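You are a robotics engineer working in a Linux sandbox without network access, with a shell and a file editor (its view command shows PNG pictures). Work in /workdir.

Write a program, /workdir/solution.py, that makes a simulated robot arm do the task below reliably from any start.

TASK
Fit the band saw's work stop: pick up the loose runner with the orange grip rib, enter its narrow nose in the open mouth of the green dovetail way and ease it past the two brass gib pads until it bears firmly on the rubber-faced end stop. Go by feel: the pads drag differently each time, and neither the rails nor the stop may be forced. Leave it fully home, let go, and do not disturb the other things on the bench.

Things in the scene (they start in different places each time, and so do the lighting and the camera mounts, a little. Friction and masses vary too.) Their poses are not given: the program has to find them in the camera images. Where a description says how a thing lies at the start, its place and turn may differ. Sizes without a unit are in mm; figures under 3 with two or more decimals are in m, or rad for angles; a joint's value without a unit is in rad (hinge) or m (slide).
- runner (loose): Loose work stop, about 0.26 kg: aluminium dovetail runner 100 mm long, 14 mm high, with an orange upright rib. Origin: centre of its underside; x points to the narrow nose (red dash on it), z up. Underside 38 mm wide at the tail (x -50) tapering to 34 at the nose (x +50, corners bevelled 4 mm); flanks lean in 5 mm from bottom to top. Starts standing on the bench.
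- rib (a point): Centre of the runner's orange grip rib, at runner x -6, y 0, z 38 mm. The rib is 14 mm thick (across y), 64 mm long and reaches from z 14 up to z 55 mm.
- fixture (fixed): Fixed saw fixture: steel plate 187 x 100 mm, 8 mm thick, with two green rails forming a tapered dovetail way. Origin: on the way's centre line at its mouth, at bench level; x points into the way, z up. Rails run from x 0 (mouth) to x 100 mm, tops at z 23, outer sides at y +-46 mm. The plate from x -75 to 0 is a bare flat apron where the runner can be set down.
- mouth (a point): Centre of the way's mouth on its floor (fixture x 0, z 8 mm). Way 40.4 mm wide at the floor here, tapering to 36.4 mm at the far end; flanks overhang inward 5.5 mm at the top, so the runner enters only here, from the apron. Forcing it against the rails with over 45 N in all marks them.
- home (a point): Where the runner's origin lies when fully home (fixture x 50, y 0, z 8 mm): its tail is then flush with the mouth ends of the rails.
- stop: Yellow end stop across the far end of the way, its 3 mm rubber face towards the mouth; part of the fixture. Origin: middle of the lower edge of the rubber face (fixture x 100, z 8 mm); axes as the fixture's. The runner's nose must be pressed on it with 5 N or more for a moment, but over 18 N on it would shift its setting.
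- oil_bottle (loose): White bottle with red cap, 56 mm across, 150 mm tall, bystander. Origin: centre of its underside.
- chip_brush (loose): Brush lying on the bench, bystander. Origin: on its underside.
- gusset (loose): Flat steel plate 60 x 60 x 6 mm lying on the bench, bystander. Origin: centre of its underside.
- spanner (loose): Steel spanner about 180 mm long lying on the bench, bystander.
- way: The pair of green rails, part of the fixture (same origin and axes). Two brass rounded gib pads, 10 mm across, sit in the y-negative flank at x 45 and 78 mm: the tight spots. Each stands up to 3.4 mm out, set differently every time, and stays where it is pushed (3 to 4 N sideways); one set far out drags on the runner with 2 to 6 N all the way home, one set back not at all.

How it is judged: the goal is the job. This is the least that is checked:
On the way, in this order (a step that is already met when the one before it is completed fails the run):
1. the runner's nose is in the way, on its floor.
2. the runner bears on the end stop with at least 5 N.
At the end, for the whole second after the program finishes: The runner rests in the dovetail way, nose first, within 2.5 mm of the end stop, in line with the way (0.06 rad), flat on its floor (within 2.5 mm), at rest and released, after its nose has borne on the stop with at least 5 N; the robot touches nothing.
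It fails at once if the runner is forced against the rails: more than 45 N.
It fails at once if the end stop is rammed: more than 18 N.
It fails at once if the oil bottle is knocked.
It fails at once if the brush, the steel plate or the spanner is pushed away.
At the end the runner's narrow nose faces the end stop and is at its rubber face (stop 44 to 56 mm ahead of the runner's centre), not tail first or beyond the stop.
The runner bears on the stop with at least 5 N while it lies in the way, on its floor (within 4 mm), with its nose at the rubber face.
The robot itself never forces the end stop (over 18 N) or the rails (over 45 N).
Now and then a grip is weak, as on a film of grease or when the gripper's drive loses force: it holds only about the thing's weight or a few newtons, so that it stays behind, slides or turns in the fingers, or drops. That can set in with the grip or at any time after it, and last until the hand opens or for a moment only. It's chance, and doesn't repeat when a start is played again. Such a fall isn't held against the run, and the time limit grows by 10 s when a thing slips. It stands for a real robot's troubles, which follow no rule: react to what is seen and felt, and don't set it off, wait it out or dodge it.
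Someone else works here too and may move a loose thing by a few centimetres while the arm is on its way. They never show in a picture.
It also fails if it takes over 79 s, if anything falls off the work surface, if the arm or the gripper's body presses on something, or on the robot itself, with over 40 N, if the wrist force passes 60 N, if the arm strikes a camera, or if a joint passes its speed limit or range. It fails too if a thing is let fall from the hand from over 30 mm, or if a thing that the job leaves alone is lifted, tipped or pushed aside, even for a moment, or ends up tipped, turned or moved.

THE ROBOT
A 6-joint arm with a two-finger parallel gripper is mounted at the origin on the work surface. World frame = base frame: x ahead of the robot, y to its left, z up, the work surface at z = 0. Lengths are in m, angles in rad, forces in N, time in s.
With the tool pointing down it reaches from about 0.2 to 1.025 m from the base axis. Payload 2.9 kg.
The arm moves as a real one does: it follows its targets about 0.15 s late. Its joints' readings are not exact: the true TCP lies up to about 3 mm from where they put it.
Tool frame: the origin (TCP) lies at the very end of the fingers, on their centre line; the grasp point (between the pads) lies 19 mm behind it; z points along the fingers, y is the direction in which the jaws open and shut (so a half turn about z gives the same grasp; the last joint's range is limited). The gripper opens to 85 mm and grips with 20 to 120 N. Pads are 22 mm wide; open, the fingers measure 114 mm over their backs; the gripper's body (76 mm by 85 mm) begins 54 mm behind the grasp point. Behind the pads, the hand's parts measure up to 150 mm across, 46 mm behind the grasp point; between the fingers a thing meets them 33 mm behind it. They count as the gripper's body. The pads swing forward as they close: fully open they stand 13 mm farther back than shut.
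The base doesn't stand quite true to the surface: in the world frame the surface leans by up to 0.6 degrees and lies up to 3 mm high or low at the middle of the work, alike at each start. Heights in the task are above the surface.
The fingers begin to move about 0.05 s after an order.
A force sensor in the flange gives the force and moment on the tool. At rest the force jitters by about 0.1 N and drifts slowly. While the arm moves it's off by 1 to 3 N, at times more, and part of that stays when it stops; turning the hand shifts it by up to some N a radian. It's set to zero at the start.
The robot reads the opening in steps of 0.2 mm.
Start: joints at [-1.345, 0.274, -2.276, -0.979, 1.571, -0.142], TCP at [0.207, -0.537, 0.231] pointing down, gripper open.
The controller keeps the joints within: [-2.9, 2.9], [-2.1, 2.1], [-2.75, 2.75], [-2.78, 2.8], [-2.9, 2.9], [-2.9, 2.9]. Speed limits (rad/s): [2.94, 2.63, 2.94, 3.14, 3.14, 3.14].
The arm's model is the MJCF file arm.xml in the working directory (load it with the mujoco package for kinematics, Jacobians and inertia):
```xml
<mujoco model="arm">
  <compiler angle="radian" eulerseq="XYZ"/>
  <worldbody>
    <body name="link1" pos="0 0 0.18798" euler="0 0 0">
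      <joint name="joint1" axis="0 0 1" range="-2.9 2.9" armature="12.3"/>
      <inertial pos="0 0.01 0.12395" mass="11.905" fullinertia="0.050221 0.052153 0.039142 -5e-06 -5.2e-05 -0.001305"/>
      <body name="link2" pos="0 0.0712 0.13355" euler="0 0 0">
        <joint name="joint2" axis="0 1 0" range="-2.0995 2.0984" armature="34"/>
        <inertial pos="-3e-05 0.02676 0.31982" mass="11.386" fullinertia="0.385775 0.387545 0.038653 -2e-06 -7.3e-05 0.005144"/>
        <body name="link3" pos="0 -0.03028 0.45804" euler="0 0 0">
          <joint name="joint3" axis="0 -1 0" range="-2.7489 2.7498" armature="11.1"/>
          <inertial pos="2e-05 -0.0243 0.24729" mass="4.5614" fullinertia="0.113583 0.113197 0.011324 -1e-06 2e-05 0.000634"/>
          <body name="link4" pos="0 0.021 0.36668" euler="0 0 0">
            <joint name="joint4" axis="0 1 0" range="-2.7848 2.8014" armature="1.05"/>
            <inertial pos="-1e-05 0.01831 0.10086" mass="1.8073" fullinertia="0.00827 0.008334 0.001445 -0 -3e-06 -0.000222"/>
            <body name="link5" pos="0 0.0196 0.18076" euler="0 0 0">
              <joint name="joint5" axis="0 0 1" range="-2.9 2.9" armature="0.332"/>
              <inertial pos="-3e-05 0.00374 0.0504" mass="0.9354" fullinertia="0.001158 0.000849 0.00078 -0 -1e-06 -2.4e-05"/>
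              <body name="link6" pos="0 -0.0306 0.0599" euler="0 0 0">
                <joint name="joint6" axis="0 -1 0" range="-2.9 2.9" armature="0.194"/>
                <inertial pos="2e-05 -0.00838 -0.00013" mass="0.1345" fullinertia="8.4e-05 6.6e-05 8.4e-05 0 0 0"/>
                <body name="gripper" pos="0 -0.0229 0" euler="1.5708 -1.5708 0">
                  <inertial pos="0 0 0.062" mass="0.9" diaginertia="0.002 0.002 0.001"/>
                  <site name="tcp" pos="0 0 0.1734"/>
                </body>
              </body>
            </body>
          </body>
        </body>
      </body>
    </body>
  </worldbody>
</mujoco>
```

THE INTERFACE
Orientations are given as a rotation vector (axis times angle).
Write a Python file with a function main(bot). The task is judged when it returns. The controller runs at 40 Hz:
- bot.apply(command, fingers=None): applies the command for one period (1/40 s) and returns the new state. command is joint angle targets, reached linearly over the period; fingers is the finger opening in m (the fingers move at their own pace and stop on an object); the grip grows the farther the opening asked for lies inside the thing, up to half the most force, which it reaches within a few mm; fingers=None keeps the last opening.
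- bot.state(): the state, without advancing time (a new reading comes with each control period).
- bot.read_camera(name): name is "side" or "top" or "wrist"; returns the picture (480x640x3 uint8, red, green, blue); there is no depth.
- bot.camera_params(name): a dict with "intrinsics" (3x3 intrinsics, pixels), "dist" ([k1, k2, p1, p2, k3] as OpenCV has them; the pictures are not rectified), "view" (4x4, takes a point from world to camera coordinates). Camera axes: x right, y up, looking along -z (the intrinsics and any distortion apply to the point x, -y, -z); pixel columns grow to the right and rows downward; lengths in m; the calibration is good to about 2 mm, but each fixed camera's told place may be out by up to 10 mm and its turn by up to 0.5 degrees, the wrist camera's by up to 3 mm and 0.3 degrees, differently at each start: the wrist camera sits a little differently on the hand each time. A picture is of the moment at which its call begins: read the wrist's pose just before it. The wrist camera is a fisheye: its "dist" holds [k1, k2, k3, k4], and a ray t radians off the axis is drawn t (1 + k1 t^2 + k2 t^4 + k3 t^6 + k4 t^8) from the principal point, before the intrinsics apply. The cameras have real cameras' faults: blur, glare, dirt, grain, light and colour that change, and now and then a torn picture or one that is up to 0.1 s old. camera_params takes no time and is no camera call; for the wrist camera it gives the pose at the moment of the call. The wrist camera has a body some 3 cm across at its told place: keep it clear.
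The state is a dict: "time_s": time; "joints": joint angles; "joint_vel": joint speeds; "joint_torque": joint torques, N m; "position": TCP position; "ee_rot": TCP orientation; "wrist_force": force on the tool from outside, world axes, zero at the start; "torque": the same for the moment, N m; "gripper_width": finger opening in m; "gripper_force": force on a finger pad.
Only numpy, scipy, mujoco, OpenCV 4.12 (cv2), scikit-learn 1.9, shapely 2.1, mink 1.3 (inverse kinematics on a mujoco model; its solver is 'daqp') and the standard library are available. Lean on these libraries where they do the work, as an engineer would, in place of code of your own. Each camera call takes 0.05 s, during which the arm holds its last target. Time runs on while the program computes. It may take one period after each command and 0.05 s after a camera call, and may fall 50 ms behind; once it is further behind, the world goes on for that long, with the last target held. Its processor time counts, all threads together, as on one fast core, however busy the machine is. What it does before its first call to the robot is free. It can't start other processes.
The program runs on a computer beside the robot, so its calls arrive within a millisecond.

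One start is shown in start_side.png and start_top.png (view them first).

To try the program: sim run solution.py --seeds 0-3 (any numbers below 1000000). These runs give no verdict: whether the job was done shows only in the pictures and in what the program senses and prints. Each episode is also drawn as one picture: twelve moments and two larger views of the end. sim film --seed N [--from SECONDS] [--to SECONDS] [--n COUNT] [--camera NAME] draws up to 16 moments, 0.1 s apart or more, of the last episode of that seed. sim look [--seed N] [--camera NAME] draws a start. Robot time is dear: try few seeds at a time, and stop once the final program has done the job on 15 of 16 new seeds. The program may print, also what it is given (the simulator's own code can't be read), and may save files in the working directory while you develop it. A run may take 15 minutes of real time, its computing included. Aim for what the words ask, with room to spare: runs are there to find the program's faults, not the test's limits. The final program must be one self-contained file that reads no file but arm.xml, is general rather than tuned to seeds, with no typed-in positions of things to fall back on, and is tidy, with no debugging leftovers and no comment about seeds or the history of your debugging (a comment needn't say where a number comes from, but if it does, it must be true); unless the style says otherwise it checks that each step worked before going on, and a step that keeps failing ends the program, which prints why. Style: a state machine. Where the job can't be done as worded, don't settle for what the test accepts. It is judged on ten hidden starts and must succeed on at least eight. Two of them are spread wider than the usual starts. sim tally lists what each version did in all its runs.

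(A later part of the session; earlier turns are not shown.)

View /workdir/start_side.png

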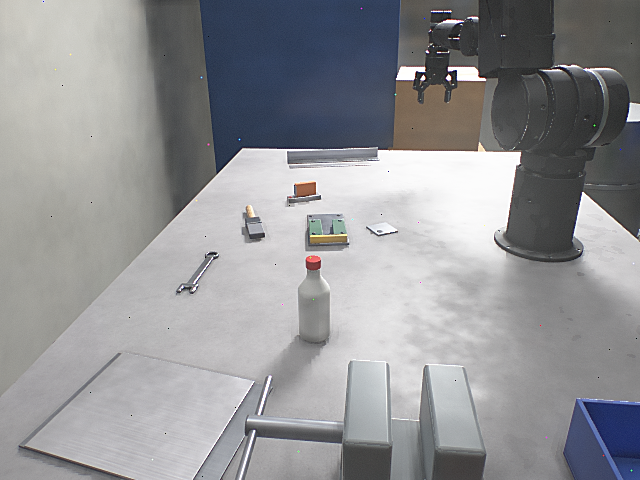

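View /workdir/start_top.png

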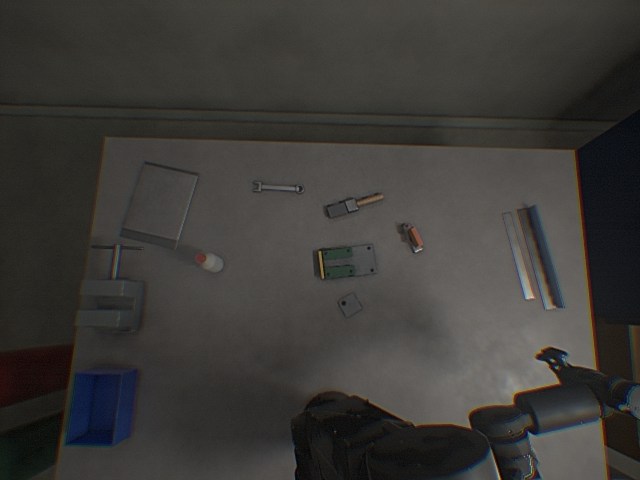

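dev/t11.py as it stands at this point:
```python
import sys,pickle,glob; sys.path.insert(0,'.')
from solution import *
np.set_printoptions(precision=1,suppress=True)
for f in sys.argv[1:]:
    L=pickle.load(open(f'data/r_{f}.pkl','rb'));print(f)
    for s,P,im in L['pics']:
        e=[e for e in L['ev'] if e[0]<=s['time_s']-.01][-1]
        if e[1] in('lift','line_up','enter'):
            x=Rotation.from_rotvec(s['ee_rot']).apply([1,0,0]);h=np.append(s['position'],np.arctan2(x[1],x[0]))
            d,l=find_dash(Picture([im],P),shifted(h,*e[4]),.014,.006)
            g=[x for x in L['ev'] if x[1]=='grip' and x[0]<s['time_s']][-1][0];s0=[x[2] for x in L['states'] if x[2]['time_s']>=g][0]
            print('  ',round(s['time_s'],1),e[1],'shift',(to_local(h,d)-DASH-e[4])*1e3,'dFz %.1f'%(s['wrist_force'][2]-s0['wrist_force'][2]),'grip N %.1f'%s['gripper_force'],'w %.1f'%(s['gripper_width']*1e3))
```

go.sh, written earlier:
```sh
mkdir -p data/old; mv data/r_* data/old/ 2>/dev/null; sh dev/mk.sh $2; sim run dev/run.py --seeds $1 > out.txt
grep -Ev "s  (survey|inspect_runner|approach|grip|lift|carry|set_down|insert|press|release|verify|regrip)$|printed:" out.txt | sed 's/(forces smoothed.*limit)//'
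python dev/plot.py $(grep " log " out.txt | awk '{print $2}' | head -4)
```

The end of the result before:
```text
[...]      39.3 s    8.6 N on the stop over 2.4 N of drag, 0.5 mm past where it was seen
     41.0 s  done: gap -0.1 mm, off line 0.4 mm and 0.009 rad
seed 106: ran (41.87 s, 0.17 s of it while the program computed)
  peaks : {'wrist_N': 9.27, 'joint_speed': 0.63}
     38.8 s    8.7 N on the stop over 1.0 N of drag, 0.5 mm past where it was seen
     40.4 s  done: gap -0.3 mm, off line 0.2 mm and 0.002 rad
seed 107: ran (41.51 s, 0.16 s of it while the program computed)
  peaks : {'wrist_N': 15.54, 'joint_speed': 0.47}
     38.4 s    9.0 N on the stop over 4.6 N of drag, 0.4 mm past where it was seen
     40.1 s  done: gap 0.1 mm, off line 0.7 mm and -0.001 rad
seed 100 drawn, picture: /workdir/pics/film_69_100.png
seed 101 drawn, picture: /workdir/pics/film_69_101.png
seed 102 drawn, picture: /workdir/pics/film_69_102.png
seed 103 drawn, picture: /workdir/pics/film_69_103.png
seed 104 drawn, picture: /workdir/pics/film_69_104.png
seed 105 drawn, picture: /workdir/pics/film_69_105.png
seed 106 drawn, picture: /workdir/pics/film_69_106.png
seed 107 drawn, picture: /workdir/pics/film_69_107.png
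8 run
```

```bash
cd /workdir; cat > dev/inj2.py <<'E'

# test only: approach the rib with the worst yaw error that the last joint's limit can cause
_mv=Arm.move
def _m(s,goal,*a,**k):
    if LOG['ev'] and LOG['ev'][-1][1]=='approach': goal=shifted(goal,yaw=-0.32*np.sign(s.turn(goal)))
    return _mv(s,goal,*a,**k)
Arm.move=_m
E
sh dev/go.sh 4,14 dev/inj2.py; python dev/t11.py $(grep " log " out.txt | awk '{print $2}')
```

View /workdir/pics/film_69_102.png

```text
seed 4: ran (42.17 s, 0.17 s of it while the program computed)
  peaks : {'wrist_N': 9.75, 'joint_speed': 0.63}
    log 55070
     39.0 s    9.4 N on the stop over 1.4 N of drag, 0.5 mm past where it was seen
     40.7 s  done: gap 0.1 mm, off line 0.6 mm and 0.001 rad
seed 14: ran (43.39 s, 0.17 s of it while the program computed)
  peaks : {'wrist_N': 10.1, 'joint_speed': 0.63}
    log 71888
     40.4 s    8.5 N on the stop over 2.1 N of drag, 0.4 mm past where it was seen
     41.9 s  done: gap 0.0 mm, off line 0.5 mm and -0.001 rad
seed 4 drawn, picture: /workdir/pics/film_71_4.png
seed 14 drawn, picture: /workdir/pics/film_71_14.png
2 run
55070
   11.1 lift shift [ 0.1  0.1 -0. ] dFz -3.0 grip N 58.3 w 13.3
   15.0 line_up shift [-0.3  0.3  0. ] dFz -3.3 grip N 58.3 w 13.3
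   19.1 enter shift [ 0. -0. -0.] dFz -2.7 grip N 58.3 w 13.3
71888
   11.0 lift shift [-0.  0.  0.] dFz -2.8 grip N 59.0 w 13.3
   16.0 line_up shift [-0.1  0.1 -0. ] dFz -3.2 grip N 58.9 w 13.3
   19.7 enter shift [-0.1 -0.   0. ] dFz -2.6 grip N 58.9 w 13.3
```

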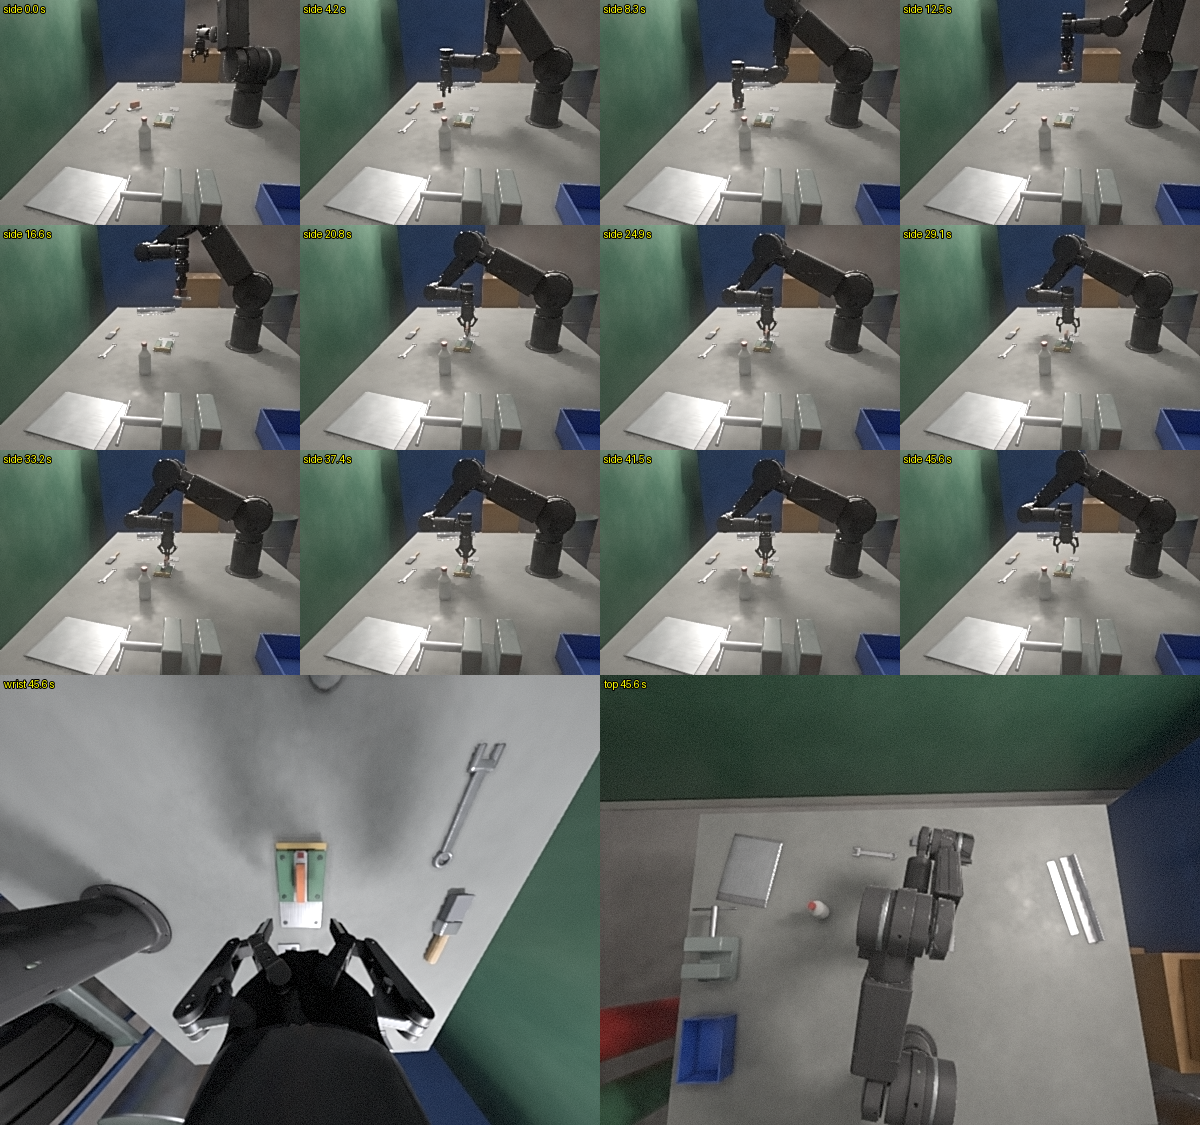

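```bash
cd /workdir; sim run solution.py --seeds 108-115 > o2.txt; grep -Ev "s  [a-z_]+$|printed:|drawn" o2.txt | sed 's/(forces smoothed.*limit)//'; sim tally solution.py; python - <<'E'
import cv2,numpy as np,re
fs=re.findall(r'picture: (\S+)',open('o1.txt').read()+open('o2.txt').read())
T=[]
for f in fs:
    i=cv2.imread(f);T.append(np.hstack([np.vstack([i[60:185,40:260],i[510:635,940:1160]]),i[760:1010,175:425]]))
cv2.imwrite('m.png',np.vstack([np.hstack(T[k:k+4]) for k in range(0,16,4)]))
E
```

View /workdir/m.png

```text
seed 108: ran (42.01 s, 0.16 s of it while the program computed)
  peaks : {'wrist_N': 10.75, 'joint_speed': 0.43}; upsets: ['runner was moved 27 mm at 3.5 s']
     38.8 s    9.3 N on the stop over 1.5 N of drag, 0.4 mm past where it was seen
     40.6 s  done: gap 0.1 mm, off line 0.2 mm and 0.016 rad
seed 109: ran (41.15 s, 0.17 s of it while the program computed)
  peaks : {'wrist_N': 11.82, 'joint_speed': 0.59}
     38.0 s    9.2 N on the stop over 2.9 N of drag, 0.4 mm past where it was seen
     39.7 s  done: gap -0.3 mm, off line 1.1 mm and 0.002 rad
seed 110: ran (43.64 s, 0.17 s of it while the program computed)
  peaks : {'wrist_N': 9.9, 'joint_speed': 0.63}
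     40.5 s    8.8 N on the stop over 1.1 N of drag, 0.3 mm past where it was seen
     42.2 s  done: gap -0.0 mm, off line 0.6 mm and 0.012 rad
seed 111: ran (40.38 s, 0.17 s of it while the program computed)
  peaks : {'wrist_N': 15.54, 'joint_speed': 0.62}
     37.2 s    9.6 N on the stop over 6.9 N of drag, 0.2 mm past where it was seen
     38.9 s  done: gap -0.2 mm, off line 0.7 mm and 0.004 rad
seed 112: ran (41.57 s, 0.17 s of it while the program computed)
  peaks : {'wrist_N': 12.7, 'joint_speed': 0.63}
     38.4 s    9.6 N on the stop over 1.2 N of drag, 0.6 mm past where it was seen
     40.1 s  done: gap -0.0 mm, off line 0.7 mm and 0.006 rad
seed 113: ran (40.65 s, 0.17 s of it while the program computed)
  peaks : {'wrist_N': 15.69, 'joint_speed': 0.62}
     37.5 s    9.0 N on the stop over 1.5 N of drag, 0.4 mm past where it was seen
     39.2 s  done: gap 0.0 mm, off line 0.9 mm and 0.005 rad
seed 114: ran (41.27 s, 0.17 s of it while the program computed)
  peaks : {'wrist_N': 13.48, 'joint_speed': 0.62}
     38.1 s    9.1 N on the stop over 4.0 N of drag, 0.4 mm past where it was seen
     39.8 s  done: gap 0.0 mm, off line 0.7 mm and 0.003 rad
seed 115: ran (45.38 s, 0.17 s of it while the program computed)
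  peaks : {'wrist_N': 11.61, 'joint_speed': 0.63}
     42.2 s    8.9 N on the stop over 2.4 N of drag, 0.0 mm past where it was seen
     43.9 s  done: gap 0.0 mm, off line 0.6 mm and -0.004 rad
8 run
versions 1-1: 1 runs
version 2, dev/p1.py: 4 runs, on seeds 1-4; peak wrist force 1 N, highest fall 0 mm, largest shift of a thing to be left alone 0 mm
version 3, dev/p2.py: 24 runs, on seeds 5-28; peak wrist force 0 N, highest fall 0 mm, largest shift of a thing to be left alone 0 mm
version 4, dev/run.py: 2 runs, on seeds 2-3; peak wrist force 26 N, highest fall 0 mm, largest shift of a thing to be left alone 0 mm
version 5, dev/run.py: 3 runs, on seeds 1-3; peak wrist force 46 N, highest fall 2 mm, largest shift of a thing to be left alone 0 mm
version 6, dev/run.py: 3 runs, on seeds 1-3; peak wrist force 45 N, highest fall 0 mm, largest shift of a thing to be left alone 0 mm
version 7, dev/run.py: 4 runs, on seeds 1-4; peak wrist force 42 N, highest fall 0 mm, largest shift of a thing to be left alone 0 mm
version 8, dev/run.py: 4 runs, on seeds 1-4; peak wrist force 16 N, highest fall 1 mm, largest shift of a thing to be left alone 0 mm
version 9, dev/run.py: 4 runs, on seeds 5,14,25,28; peak wrist force 23 N, highest fall 0 mm, largest shift of a thing to be left alone 0 mm
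version 10, dev/run.py: 6 runs, on seeds 30-35; peak wrist force 18 N, highest fall 27 mm, largest shift of a thing to be left alone 0 mm
version 11, dev/run.py: 6 runs, on seeds 32,34-38; peak wrist force 30 N, highest fall 86 mm, largest shift of a thing to be left alone 0 mm
version 12, solution.py as it stands: 16 runs, on seeds 100-115; peak wrist force 18 N, highest fall 1 mm, largest shift of a thing to be left alone 0 mm
version 13, dev/run.py: 2 runs, on seeds 4,14; peak wrist force 10 N, highest fall 0 mm, largest shift of a thing to be left alone 0 mm
```

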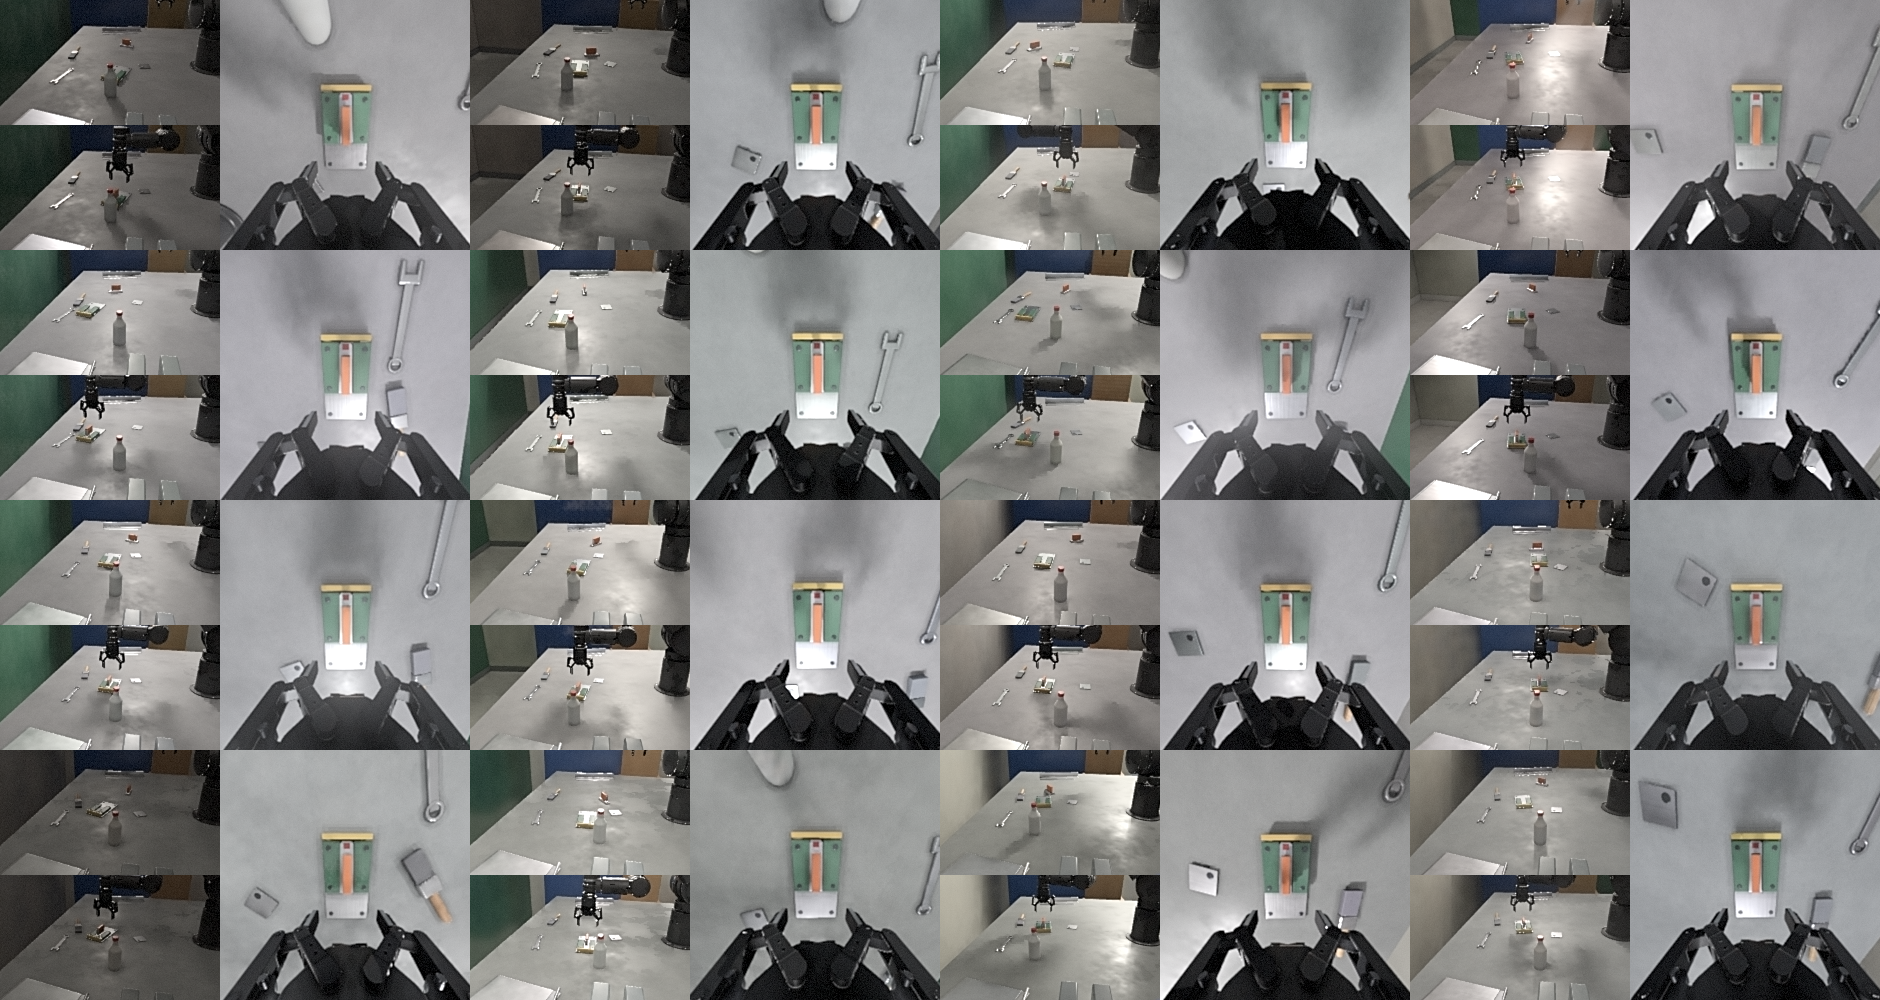

